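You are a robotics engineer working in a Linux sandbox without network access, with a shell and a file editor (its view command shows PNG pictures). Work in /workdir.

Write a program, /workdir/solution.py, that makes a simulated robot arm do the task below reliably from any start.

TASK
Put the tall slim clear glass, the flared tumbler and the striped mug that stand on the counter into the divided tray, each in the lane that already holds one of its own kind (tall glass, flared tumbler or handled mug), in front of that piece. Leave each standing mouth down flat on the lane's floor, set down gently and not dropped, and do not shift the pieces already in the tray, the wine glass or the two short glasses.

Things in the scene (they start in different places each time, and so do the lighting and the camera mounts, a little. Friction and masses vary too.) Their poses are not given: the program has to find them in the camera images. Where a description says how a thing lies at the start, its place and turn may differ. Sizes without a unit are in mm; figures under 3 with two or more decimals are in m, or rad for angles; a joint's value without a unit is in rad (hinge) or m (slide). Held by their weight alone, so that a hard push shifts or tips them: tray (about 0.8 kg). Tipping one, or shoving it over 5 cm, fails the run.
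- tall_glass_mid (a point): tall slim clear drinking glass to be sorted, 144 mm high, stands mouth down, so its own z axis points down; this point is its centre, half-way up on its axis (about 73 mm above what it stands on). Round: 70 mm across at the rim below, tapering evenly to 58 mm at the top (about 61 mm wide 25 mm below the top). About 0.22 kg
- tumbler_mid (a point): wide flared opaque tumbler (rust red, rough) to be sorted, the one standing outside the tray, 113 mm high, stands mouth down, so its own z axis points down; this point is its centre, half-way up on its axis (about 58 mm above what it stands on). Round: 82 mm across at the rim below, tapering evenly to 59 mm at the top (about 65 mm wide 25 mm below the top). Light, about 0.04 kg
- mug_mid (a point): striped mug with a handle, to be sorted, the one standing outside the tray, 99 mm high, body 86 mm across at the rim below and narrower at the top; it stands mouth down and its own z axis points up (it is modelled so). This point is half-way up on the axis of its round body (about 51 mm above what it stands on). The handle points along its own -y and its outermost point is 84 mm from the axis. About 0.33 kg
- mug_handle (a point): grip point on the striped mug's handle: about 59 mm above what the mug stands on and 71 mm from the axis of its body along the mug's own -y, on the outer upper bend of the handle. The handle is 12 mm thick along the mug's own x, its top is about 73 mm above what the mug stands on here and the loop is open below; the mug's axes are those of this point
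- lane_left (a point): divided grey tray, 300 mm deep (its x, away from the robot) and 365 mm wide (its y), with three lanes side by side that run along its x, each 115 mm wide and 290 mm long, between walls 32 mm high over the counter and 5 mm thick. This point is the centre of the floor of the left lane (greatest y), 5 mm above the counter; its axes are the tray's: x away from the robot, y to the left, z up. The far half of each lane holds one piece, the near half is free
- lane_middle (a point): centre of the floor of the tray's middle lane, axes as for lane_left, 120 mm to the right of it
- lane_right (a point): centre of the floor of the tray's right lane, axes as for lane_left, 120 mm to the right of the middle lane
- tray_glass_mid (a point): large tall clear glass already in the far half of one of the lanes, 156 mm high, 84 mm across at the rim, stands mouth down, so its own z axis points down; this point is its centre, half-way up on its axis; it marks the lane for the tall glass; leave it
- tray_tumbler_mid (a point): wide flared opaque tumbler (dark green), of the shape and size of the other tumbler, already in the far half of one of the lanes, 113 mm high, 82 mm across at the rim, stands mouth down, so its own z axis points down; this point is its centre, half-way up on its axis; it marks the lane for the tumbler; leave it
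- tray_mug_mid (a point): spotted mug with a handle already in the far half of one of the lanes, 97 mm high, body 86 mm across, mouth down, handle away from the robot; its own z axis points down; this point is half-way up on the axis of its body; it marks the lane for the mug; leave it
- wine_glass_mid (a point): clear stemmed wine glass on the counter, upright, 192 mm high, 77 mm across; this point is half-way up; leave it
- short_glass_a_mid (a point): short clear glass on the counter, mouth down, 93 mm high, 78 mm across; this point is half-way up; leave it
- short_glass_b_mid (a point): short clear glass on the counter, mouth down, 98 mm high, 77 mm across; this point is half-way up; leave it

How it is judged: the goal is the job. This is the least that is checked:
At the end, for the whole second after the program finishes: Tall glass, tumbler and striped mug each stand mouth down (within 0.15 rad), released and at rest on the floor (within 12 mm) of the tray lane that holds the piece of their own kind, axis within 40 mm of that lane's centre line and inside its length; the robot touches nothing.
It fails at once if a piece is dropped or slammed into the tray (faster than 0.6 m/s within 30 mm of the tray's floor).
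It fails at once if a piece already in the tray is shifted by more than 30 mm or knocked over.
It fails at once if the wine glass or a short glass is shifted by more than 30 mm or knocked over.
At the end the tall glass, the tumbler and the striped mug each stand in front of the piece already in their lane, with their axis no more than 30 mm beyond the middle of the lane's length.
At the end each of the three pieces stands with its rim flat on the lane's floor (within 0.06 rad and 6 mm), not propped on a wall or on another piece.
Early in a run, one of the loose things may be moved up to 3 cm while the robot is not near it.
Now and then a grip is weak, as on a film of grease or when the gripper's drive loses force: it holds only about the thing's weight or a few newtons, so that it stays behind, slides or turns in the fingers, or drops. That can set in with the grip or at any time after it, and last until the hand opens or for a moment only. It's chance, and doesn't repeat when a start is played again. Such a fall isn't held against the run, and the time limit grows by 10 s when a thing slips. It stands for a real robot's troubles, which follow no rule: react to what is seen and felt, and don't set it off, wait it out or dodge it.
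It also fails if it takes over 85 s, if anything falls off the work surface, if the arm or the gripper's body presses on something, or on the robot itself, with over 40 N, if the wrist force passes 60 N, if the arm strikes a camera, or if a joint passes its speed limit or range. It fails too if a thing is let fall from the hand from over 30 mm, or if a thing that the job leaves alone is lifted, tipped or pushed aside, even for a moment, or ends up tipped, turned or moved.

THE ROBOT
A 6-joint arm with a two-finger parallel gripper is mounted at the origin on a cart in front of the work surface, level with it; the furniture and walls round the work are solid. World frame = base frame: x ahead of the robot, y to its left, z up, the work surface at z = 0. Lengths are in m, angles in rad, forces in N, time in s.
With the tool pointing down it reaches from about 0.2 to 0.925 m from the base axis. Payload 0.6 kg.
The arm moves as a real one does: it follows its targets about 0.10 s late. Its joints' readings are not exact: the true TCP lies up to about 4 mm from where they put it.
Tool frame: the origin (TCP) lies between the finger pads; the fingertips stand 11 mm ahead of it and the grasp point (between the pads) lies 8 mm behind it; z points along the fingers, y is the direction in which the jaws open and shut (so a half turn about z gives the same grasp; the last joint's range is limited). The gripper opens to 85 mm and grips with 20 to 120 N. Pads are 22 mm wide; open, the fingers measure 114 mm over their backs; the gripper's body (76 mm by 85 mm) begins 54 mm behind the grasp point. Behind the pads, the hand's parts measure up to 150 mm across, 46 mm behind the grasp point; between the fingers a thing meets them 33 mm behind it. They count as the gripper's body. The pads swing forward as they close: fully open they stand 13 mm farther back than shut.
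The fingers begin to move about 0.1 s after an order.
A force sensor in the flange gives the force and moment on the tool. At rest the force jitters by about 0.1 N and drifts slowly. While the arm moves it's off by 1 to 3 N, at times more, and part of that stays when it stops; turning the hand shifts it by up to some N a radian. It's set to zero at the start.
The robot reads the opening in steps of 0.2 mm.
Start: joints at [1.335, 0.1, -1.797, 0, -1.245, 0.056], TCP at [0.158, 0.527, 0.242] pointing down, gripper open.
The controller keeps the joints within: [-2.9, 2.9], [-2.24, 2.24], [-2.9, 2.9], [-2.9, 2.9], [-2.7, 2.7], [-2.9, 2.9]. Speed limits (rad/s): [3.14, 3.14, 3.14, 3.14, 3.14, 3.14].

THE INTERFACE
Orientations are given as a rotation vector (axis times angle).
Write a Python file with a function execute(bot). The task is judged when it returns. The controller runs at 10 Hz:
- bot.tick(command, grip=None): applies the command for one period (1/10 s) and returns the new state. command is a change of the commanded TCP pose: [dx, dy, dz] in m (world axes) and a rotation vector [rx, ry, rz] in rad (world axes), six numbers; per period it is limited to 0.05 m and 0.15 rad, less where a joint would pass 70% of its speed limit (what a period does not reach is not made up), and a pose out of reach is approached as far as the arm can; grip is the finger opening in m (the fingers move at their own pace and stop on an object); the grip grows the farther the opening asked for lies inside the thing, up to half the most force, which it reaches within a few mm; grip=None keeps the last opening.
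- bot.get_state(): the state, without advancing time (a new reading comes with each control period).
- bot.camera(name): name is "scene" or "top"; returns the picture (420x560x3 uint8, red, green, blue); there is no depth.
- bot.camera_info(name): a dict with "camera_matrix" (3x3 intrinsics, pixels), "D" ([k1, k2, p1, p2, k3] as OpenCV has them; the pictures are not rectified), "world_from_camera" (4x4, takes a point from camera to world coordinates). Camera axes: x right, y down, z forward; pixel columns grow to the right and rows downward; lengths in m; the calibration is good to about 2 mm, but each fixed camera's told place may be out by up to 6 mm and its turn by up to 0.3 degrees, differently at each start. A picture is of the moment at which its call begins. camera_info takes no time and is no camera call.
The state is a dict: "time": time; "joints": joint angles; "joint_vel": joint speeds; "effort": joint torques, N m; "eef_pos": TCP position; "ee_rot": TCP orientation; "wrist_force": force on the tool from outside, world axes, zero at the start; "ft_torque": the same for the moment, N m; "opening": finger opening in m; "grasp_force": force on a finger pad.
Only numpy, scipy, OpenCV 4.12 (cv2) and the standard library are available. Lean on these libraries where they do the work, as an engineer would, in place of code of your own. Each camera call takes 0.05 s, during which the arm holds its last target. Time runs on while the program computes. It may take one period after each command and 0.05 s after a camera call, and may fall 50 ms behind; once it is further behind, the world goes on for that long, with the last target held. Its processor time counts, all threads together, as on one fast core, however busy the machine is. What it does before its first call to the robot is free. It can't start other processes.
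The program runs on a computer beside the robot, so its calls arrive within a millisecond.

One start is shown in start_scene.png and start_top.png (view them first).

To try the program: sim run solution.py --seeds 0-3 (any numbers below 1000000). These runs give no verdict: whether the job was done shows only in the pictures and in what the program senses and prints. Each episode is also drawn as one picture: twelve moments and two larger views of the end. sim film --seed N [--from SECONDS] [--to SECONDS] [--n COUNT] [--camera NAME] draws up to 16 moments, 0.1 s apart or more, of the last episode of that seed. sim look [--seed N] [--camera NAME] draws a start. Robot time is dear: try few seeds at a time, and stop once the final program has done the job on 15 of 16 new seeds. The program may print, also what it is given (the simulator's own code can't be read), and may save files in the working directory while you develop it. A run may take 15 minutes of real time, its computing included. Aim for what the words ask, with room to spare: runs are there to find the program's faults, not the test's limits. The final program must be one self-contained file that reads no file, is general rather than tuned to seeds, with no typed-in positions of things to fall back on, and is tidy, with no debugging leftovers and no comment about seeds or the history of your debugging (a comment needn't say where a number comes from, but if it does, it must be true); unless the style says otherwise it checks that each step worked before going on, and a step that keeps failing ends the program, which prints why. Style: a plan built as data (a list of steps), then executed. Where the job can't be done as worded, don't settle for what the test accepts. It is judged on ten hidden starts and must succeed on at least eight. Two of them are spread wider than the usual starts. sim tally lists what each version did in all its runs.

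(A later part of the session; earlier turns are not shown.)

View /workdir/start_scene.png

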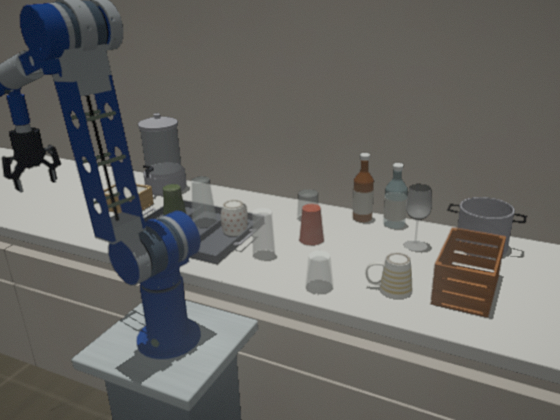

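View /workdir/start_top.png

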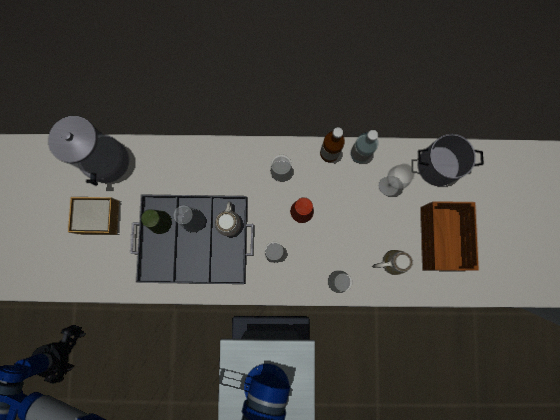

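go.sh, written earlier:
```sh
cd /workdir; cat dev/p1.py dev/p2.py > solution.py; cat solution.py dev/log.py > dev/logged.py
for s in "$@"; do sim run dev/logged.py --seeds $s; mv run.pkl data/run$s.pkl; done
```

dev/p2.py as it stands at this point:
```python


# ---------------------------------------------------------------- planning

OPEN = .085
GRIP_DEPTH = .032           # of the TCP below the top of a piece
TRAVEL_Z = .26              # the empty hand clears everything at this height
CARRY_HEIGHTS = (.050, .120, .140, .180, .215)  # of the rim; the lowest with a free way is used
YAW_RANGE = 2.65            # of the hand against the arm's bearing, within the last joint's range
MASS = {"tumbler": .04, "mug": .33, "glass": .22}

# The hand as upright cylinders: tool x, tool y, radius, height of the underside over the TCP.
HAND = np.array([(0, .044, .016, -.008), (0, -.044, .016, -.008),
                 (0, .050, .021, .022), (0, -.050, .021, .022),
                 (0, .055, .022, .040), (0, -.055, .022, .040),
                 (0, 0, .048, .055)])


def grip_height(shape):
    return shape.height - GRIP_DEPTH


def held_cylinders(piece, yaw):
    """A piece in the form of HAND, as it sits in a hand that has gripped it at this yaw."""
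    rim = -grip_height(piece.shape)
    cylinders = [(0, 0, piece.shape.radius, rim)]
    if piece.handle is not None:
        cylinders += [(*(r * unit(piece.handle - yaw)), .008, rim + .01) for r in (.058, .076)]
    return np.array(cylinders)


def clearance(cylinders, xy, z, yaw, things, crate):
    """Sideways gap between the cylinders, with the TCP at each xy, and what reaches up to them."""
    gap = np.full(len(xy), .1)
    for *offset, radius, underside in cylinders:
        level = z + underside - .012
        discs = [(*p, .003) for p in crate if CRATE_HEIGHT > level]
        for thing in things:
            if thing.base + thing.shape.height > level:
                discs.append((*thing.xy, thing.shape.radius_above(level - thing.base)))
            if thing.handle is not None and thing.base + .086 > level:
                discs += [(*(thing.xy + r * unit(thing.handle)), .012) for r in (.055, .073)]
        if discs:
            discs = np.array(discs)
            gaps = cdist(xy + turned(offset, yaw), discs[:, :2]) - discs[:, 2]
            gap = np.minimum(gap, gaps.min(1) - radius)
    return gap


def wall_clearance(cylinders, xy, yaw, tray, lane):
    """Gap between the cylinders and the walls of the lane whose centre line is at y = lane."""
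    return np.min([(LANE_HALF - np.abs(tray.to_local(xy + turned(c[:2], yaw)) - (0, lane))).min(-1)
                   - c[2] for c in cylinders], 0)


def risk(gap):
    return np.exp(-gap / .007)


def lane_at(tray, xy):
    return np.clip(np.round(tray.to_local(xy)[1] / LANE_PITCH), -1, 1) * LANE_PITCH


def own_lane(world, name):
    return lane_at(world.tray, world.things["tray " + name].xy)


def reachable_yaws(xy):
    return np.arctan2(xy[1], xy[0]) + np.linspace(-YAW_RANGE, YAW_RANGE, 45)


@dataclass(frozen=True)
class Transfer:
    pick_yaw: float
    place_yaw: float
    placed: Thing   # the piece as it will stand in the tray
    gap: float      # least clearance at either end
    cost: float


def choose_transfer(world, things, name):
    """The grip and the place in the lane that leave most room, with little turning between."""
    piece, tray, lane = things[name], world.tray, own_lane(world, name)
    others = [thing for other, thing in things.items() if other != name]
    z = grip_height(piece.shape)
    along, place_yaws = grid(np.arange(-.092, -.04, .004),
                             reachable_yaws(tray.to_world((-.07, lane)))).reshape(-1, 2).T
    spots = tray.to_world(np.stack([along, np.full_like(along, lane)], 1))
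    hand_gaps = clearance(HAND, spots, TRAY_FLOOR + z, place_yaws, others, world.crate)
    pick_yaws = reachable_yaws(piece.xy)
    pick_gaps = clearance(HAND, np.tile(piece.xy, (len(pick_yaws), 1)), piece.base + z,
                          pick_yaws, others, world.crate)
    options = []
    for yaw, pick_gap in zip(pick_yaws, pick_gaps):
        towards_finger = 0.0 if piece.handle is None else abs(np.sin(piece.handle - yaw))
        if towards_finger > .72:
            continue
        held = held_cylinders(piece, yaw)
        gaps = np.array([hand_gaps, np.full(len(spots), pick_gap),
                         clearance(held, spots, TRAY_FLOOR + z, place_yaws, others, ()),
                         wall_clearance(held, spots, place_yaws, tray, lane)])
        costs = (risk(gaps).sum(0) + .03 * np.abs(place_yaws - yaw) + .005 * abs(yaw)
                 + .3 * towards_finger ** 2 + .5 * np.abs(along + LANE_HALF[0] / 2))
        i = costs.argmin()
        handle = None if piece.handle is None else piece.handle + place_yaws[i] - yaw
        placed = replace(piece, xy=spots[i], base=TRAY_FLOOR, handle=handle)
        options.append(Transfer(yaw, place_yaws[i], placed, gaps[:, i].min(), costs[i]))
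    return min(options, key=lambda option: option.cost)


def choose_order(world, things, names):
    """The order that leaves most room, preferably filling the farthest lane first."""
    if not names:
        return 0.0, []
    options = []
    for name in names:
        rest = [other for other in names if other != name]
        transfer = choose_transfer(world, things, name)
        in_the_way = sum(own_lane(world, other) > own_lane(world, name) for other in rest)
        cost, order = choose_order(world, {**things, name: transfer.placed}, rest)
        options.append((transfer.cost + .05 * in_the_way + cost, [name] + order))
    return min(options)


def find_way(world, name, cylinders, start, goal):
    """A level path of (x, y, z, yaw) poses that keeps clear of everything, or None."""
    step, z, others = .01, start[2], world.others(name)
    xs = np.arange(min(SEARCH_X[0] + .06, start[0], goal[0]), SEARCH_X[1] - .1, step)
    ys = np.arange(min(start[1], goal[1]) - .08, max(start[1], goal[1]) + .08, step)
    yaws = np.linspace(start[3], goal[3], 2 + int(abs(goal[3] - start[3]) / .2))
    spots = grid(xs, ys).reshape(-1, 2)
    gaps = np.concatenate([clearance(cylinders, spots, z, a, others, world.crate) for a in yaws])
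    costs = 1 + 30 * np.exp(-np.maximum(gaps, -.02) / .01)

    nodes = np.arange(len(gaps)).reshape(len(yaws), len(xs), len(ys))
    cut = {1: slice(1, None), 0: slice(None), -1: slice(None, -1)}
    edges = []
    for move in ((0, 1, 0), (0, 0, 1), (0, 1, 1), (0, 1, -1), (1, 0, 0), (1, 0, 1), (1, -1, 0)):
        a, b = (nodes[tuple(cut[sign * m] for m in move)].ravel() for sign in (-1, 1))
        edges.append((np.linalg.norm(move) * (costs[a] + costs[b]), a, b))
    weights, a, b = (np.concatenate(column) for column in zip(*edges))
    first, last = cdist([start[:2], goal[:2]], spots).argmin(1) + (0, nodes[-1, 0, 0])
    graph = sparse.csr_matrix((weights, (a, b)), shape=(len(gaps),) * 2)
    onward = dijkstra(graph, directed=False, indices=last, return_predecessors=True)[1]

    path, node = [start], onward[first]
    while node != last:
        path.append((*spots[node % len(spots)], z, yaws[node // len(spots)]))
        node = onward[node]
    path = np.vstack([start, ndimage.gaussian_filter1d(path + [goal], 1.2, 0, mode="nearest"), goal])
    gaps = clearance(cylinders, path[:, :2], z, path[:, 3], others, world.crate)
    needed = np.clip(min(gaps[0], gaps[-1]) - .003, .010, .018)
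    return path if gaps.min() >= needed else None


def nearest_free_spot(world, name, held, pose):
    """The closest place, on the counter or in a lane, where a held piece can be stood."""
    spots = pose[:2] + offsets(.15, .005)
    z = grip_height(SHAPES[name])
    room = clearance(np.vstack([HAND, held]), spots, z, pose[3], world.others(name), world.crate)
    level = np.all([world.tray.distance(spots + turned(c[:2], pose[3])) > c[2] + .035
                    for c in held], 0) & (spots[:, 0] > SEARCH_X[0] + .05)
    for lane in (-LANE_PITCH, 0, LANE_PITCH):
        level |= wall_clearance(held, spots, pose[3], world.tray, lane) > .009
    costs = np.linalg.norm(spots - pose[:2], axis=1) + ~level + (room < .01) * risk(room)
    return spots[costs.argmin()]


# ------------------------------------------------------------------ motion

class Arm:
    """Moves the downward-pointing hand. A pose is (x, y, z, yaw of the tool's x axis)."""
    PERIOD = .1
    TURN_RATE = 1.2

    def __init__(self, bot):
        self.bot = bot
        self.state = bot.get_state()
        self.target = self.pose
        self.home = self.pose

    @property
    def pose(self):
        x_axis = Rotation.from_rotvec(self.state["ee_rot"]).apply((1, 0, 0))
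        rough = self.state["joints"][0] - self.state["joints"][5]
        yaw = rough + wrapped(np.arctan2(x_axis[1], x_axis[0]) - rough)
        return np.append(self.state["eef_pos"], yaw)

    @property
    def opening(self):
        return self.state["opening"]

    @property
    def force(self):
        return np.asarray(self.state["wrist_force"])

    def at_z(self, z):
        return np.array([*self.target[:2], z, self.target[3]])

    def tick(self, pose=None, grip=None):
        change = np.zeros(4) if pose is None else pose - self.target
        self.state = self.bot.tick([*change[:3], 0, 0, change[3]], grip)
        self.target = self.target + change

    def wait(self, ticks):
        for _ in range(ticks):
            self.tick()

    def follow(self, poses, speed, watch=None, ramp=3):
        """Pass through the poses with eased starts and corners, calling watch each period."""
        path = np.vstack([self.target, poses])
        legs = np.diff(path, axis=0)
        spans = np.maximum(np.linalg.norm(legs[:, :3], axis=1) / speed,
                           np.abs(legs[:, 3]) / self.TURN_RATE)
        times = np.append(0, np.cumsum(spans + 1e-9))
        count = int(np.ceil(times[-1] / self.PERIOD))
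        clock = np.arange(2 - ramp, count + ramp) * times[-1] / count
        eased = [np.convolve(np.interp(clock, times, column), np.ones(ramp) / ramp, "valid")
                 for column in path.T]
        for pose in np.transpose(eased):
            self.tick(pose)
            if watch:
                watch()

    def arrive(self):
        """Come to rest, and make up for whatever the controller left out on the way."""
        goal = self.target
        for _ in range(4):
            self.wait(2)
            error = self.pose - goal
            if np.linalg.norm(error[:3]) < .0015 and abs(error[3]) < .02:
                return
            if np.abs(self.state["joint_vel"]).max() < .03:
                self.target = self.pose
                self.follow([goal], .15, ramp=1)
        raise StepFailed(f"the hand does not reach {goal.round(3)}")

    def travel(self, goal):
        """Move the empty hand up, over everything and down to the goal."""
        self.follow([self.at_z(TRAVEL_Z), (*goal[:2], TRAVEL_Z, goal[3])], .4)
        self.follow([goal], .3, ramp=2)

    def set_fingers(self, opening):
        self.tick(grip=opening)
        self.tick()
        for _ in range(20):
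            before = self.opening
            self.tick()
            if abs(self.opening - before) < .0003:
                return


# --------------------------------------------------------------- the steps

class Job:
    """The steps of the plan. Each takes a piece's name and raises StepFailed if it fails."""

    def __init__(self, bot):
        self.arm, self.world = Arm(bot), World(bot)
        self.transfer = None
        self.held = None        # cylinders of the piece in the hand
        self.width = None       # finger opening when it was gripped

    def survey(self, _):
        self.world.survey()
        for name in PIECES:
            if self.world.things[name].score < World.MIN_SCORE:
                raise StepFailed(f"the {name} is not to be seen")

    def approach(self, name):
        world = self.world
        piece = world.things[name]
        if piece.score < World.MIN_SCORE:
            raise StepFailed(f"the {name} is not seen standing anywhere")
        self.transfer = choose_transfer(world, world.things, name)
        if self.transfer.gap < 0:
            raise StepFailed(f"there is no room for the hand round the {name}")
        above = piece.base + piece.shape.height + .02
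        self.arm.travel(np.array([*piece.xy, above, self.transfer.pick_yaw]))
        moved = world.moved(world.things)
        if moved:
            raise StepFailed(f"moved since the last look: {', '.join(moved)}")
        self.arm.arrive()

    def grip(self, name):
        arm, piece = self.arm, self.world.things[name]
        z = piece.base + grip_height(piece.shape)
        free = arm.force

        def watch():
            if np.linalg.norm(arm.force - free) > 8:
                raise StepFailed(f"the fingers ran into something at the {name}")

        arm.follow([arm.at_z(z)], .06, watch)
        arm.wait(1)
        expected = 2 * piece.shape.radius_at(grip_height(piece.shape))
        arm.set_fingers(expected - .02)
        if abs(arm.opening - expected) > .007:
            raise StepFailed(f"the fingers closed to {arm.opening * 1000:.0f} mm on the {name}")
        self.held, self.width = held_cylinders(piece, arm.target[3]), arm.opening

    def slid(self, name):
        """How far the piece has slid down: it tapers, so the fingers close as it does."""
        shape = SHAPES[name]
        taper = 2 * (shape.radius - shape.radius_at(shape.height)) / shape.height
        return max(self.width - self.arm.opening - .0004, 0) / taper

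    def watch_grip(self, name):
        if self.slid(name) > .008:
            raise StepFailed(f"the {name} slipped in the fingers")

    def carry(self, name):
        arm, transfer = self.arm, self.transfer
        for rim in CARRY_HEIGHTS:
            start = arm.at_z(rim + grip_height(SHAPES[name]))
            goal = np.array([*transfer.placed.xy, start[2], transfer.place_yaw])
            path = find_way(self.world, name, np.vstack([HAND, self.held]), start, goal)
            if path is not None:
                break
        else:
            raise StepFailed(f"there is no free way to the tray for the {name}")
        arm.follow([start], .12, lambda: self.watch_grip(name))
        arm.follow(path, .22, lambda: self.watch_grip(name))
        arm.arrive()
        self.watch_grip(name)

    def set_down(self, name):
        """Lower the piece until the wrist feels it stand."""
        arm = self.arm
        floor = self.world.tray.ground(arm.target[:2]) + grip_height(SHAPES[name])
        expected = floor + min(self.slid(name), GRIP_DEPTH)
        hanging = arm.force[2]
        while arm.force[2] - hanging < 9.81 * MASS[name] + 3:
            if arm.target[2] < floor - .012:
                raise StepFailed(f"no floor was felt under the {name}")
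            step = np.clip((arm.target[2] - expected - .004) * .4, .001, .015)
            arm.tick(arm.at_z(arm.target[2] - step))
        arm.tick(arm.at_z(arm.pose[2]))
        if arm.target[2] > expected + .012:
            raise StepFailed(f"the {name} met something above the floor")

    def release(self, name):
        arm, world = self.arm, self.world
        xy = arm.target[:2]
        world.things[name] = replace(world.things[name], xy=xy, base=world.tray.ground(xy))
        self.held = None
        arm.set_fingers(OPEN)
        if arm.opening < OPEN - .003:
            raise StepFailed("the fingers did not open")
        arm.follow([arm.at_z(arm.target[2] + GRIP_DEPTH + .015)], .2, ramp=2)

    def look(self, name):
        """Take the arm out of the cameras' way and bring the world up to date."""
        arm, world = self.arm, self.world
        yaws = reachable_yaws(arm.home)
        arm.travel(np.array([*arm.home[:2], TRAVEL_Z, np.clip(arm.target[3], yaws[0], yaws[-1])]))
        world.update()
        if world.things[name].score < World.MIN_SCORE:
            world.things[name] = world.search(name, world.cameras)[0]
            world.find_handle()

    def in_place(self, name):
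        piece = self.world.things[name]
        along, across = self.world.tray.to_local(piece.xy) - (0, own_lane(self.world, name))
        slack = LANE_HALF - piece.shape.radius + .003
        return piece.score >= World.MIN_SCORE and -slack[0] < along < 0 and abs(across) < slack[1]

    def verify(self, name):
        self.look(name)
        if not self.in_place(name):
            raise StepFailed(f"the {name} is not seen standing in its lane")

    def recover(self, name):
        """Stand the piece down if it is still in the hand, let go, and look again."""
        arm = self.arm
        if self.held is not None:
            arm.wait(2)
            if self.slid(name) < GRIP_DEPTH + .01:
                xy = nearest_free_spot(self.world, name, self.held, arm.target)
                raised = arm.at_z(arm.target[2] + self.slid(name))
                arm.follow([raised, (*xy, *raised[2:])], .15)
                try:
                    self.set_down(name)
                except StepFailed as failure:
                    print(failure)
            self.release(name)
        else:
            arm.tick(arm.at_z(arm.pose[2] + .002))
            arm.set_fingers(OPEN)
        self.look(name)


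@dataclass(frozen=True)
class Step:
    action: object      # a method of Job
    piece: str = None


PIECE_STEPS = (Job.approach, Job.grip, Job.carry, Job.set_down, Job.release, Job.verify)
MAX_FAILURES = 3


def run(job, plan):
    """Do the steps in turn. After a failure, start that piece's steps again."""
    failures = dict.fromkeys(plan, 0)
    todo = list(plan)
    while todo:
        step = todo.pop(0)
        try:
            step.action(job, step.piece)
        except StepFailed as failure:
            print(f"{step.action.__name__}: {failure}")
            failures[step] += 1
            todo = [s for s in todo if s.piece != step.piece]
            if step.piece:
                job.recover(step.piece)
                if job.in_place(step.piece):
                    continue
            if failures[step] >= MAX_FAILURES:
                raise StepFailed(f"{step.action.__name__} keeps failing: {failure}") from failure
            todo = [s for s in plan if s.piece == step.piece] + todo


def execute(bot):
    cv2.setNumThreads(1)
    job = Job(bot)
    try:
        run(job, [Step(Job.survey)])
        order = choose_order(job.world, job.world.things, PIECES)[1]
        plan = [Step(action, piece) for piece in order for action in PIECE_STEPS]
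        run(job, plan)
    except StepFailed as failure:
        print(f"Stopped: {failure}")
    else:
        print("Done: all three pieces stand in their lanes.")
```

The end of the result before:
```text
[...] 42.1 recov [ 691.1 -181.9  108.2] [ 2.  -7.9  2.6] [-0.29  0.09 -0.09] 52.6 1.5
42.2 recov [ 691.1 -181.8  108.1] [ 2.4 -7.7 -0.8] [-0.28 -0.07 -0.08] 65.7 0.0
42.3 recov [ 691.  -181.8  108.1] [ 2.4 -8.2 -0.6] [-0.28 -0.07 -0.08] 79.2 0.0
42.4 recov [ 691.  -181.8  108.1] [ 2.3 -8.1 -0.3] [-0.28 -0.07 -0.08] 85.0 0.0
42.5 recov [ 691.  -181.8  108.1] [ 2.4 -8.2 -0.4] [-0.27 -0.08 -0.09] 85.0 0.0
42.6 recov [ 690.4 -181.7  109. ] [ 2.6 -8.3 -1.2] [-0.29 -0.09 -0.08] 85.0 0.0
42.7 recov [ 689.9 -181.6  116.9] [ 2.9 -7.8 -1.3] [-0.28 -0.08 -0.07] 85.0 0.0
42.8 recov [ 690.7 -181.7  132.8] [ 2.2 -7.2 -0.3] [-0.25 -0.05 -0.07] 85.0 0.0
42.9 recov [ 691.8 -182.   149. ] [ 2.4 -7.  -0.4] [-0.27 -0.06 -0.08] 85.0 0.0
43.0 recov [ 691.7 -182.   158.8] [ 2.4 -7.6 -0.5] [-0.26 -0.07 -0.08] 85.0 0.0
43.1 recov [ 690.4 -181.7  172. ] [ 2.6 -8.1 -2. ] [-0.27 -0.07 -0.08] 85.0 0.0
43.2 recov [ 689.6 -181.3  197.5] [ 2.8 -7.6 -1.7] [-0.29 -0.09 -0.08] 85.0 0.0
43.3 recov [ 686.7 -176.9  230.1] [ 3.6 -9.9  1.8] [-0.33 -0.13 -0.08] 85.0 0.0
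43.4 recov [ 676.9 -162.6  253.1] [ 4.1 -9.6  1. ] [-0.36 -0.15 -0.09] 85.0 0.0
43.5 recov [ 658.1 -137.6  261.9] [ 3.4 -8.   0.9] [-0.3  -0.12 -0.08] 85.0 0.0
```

```bash
cd /workdir; python3 - <<'E'
s=open('dev/p2.py').read()
def R(a,b):
    global s
    assert a in s,a
    s=s.replace(a,b)
R('''MASS = {''','''FIRM_GRIP = 30              # pad force below which a grip counts as weak
MASS = {''')
R('''        if self.slid(name) > .008:
''','''        if self.arm.state["grasp_force"] < FIRM_GRIP:
            raise StepFailed(f"the grip on the {name} is weak")
        if self.slid(name) > .006:
''')
R('''held_cylinders(piece, arm.target[3]), arm.opening
''','''held_cylinders(piece, arm.target[3]), arm.opening
        self.watch_grip(name)
''')
R('MASS[name] + 3','MASS[name] + 5')
R('''            arm.wait(2)
            if self.slid(name) < GRIP_DEPTH + .01:
''','''            if self.slid(name) < GRIP_DEPTH + .01:
''')
R('''                raised = arm.at_z(arm.target[2] + self.slid(name))
                arm.follow([raised, (*xy, *raised[2:])], .15)
''','''                if np.linalg.norm(xy - arm.target[:2]) > .001:
                    arm.follow([(*xy, *arm.target[2:])], .2, ramp=1)
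''')
open('dev/p2.py','w').write(s)
E
bash dev/go.sh 2 7 13 14 16 28 | grep -v -e '^1 run' -e printed
```

```text
seed 2: ran (53.16 s, 3.06 s of it while the program computed)
  peaks (forces smoothed over 0.04 s; joint_speed as a share of its limit): {'wrist_N': 13.74, 'joint_speed': 0.56}
    mug: app@5.8 gap 14 yaw 1.1>0.5| approach: moved since the last look: tumbler
    rec@9.8 [ -62. -692.] s 0.84 {'tumbler': 29.6}
    mug: app@14.0 gap 15 yaw 1.1>0.5| gri@15.6 w 68.6 F [-2.  1.  7.]| car@20.7 rim 120 w 68.6 gf 67| set@22.6 dz 1.6 Fz 11| rel@23.4 | ver@25.2 [-83.   3.] s 0.90 {'mug': 3.2}
    glass: app@29.2 gap 22 yaw -0.7>-0.7| gri@30.9 w 57.7 F [-1. -1.  2.]| car@35.5 rim 120 w 57.7 gf 67| set@37.4 dz 0.8 Fz 8| rel@38.3 | ver@40.2 [-84.   4.] s 0.80 {'glass': 4.0}
    tumbler: app@43.7 gap 16 yaw 0.9>1.0| gri@45.3 w 61.5 F [-2. -0.  6.]| car@47.1 rim 50 w 61.3 gf 65| set@48.5 dz 1.4 Fz 12| rel@49.3 | ver@51.5 [-71.  -0.] s 1.18 {}
    Done: all three pieces stand in their lanes.
seed 2 drawn, picture: /workdir/pics/film_42_2.png
seed 7: ran (51.88 s, 3.17 s of it while the program computed)
  peaks (forces smoothed over 0.04 s; joint_speed as a share of its limit): {'wrist_N': 12.25, 'joint_speed': 0.5}
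    mug: app@6.0 gap 14 yaw 1.0>0.5| approach: moved since the last look: mug
    rec@10.0 [   0. -772.] s 0.99 {'mug': 25.0}
    mug: app@14.2 gap 13 yaw 0.9>0.5| gri@15.8 w 68.6 F [-1.  0.  6.]| car@21.4 rim 50 w 68.6 gf 67| set@22.8 dz 1.6 Fz 7| rel@23.6 | ver@25.3 [-93.   1.] s 1.06 {'mug': 4.6}
    tumbler: app@29.2 gap 16 yaw 0.9>0.9| gri@30.8 w 62.1 F [-0. -1.  3.]| car@35.1 rim 50 w 62.1 gf 65| set@36.5 dz 1.2 Fz 9| rel@37.3 | ver@39.1 [-75.   0.] s 1.30 {'tumbler': 3.0}
    glass: app@42.4 gap 22 yaw -0.8>-0.9| gri@44.1 w 57.9 F [-3. -3.  4.]| car@46.0 rim 50 w 57.9 gf 64| set@47.4 dz 1.3 Fz 7| rel@48.3 | ver@50.3 [-71.   2.] s 0.85 {'glass': 2.2}
    Done: all three pieces stand in their lanes.
seed 7 drawn, picture: /workdir/pics/film_43_7.png
seed 13: ran (51.22 s, 3.22 s of it while the program computed)
  peaks (forces smoothed over 0.04 s; joint_speed as a share of its limit): {'wrist_N': 15.14, 'joint_speed': 0.38}
    glass: app@5.5 gap 22 yaw -0.9>-1.0| approach: moved since the last look: mug
    rec@9.0 [ -46. -548.] s 0.78 {'mug': 24.8}
    glass: app@12.8 gap 22 yaw -1.4>-1.4| gri@14.5 w 57.9 F [3. 0. 2.]| car@18.7 rim 50 w 57.9 gf 64| set@20.2 dz 1.1 Fz 10| rel@21.1 | ver@22.9 [-88.   2.] s 0.93 {'glass': 4.0}
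    tumbler: app@27.0 gap 16 yaw -0.8>-0.8| gri@28.6 w 61.5 F [3. 3. 4.]| car@32.8 rim 120 w 61.3 gf 65| set@34.7 dz 1.3 Fz 10| rel@35.5 | ver@37.6 [-80.   4.] s 1.31 {'tumbler': 4.5}
    mug: app@41.3 gap 13 yaw -0.5>-0.5| gri@42.9 w 68.6 F [0. 2. 8.]| car@45.1 rim 50 w 68.6 gf 66| set@46.5 dz 1.9 Fz 10| rel@47.3 | ver@49.6 [-55.   3.] s 0.84 {'mug': 3.2}
    Done: all three pieces stand in their lanes.
seed 13 drawn, picture: /workdir/pics/film_44_13.png
seed 14: ran (44.06 s, 2.86 s of it while the program computed)
  peaks (forces smoothed over 0.04 s; joint_speed as a share of its limit): {'wrist_N': 14.93, 'joint_speed': 0.36}
    mug: app@6.5 gap 15 yaw -1.1>-0.1| gri@8.1 w 68.8 F [-1.  2.  6.]| car@13.0 rim 120 w 68.8 gf 67| set@14.8 dz 0.6 Fz 7| rel@15.6 | ver@17.6 [-83.   4.] s 0.95 {'mug': 4.5}
    glass: app@21.1 gap 22 yaw -0.6>-0.6| gri@22.8 w 58.2 F [-1.  0.  4.]| car@25.2 rim 50 w 58.2 gf 64| set@26.6 dz -0.1 Fz 7| rel@27.5 | ver@29.7 [-72.   4.] s 1.05 {'glass': 4.0, 'short glass b': 2.1}
    tumbler: app@33.6 gap 16 yaw -0.8>-0.8| gri@35.2 w 62.2 F [-1.  2.  5.]| car@37.7 rim 50 w 62.2 gf 65| set@39.1 dz 0.2 Fz 11| rel@39.9 | ver@42.4 [-70.   6.] s 1.31 {'tumbler': 6.3}
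    Done: all three pieces stand in their lanes.
seed 14 drawn, picture: /workdir/pics/film_45_14.png
seed 16: ran (44.11 s, 3.01 s of it while the program computed)
  peaks (forces smoothed over 0.04 s; joint_speed as a share of its limit): {'wrist_N': 14.07, 'joint_speed': 0.59}
    glass: app@6.1 gap 22 yaw 0.0>0.1| gri@7.8 w 57.9 F [-3.  1.  2.]| car@11.8 rim 50 w 57.9 gf 66| set@13.2 dz 1.1 Fz 7| rel@14.1 | ver@15.7 [-73.   3.] s 0.85 {'glass': 3.5}
    mug: app@20.0 gap 14 yaw -0.8>-0.3| gri@21.6 w 69.0 F [-4.  4.  5.]| car@26.5 rim 120 w 69.0 gf 68| set@28.3 dz 1.5 Fz 6| rel@29.1 | ver@31.1 [-51.   4.] s 0.85 {'mug': 3.8}
    tumbler: app@34.6 gap 16 yaw 1.4>1.4| gri@36.2 w 62.1 F [-1.  1.  6.]| car@38.1 rim 50 w 62.1 gf 65| set@39.5 dz 1.5 Fz 13| rel@40.3 | ver@42.5 [-71.   0.] s 1.26 {}
    Done: all three pieces stand in their lanes.
seed 16 drawn, picture: /workdir/pics/film_46_16.png
seed 28: ran (52.22 s, 3.12 s of it while the program computed)
  peaks (forces smoothed over 0.04 s; joint_speed as a share of its limit): {'wrist_N': 13.9, 'joint_speed': 0.52}
    mug: app@5.4 gap 14 yaw 1.8>0.4| approach: moved since the last look: tumbler
    rec@9.0 [  79. -471.] s 0.80 {'tumbler': 19.0}
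    mug: app@12.8 gap 14 yaw 1.8>0.5| gri@14.4 w 68.6 F [-3.  1.  7.]| car@20.4 rim 120 w 68.6 gf 67| set@22.1 dz 1.7 Fz 8| rel@22.9 | ver@24.7 [-89.   1.] s 1.01 {'mug': 5.2}
    tumbler: app@28.5 gap 16 yaw -0.9>-0.8| gri@30.1 w 61.7 F [-3.  2.  6.]| car@34.2 rim 120 w 61.7 gf 64| set@36.1 dz 0.2 Fz 13| rel@36.9 | ver@38.9 [-71.   4.] s 1.27 {'tumbler': 4.1}
    glass: app@42.3 gap 22 yaw 0.6>0.6| gri@44.0 w 57.7 F [-0. -2.  3.]| car@46.1 rim 50 w 57.7 gf 64| set@47.5 dz -0.2 Fz 9| rel@48.4 | ver@50.5 [-72.   1.] s 0.83 {}
    Done: all three pieces stand in their lanes.
seed 28 drawn, picture: /workdir/pics/film_47_28.png
```

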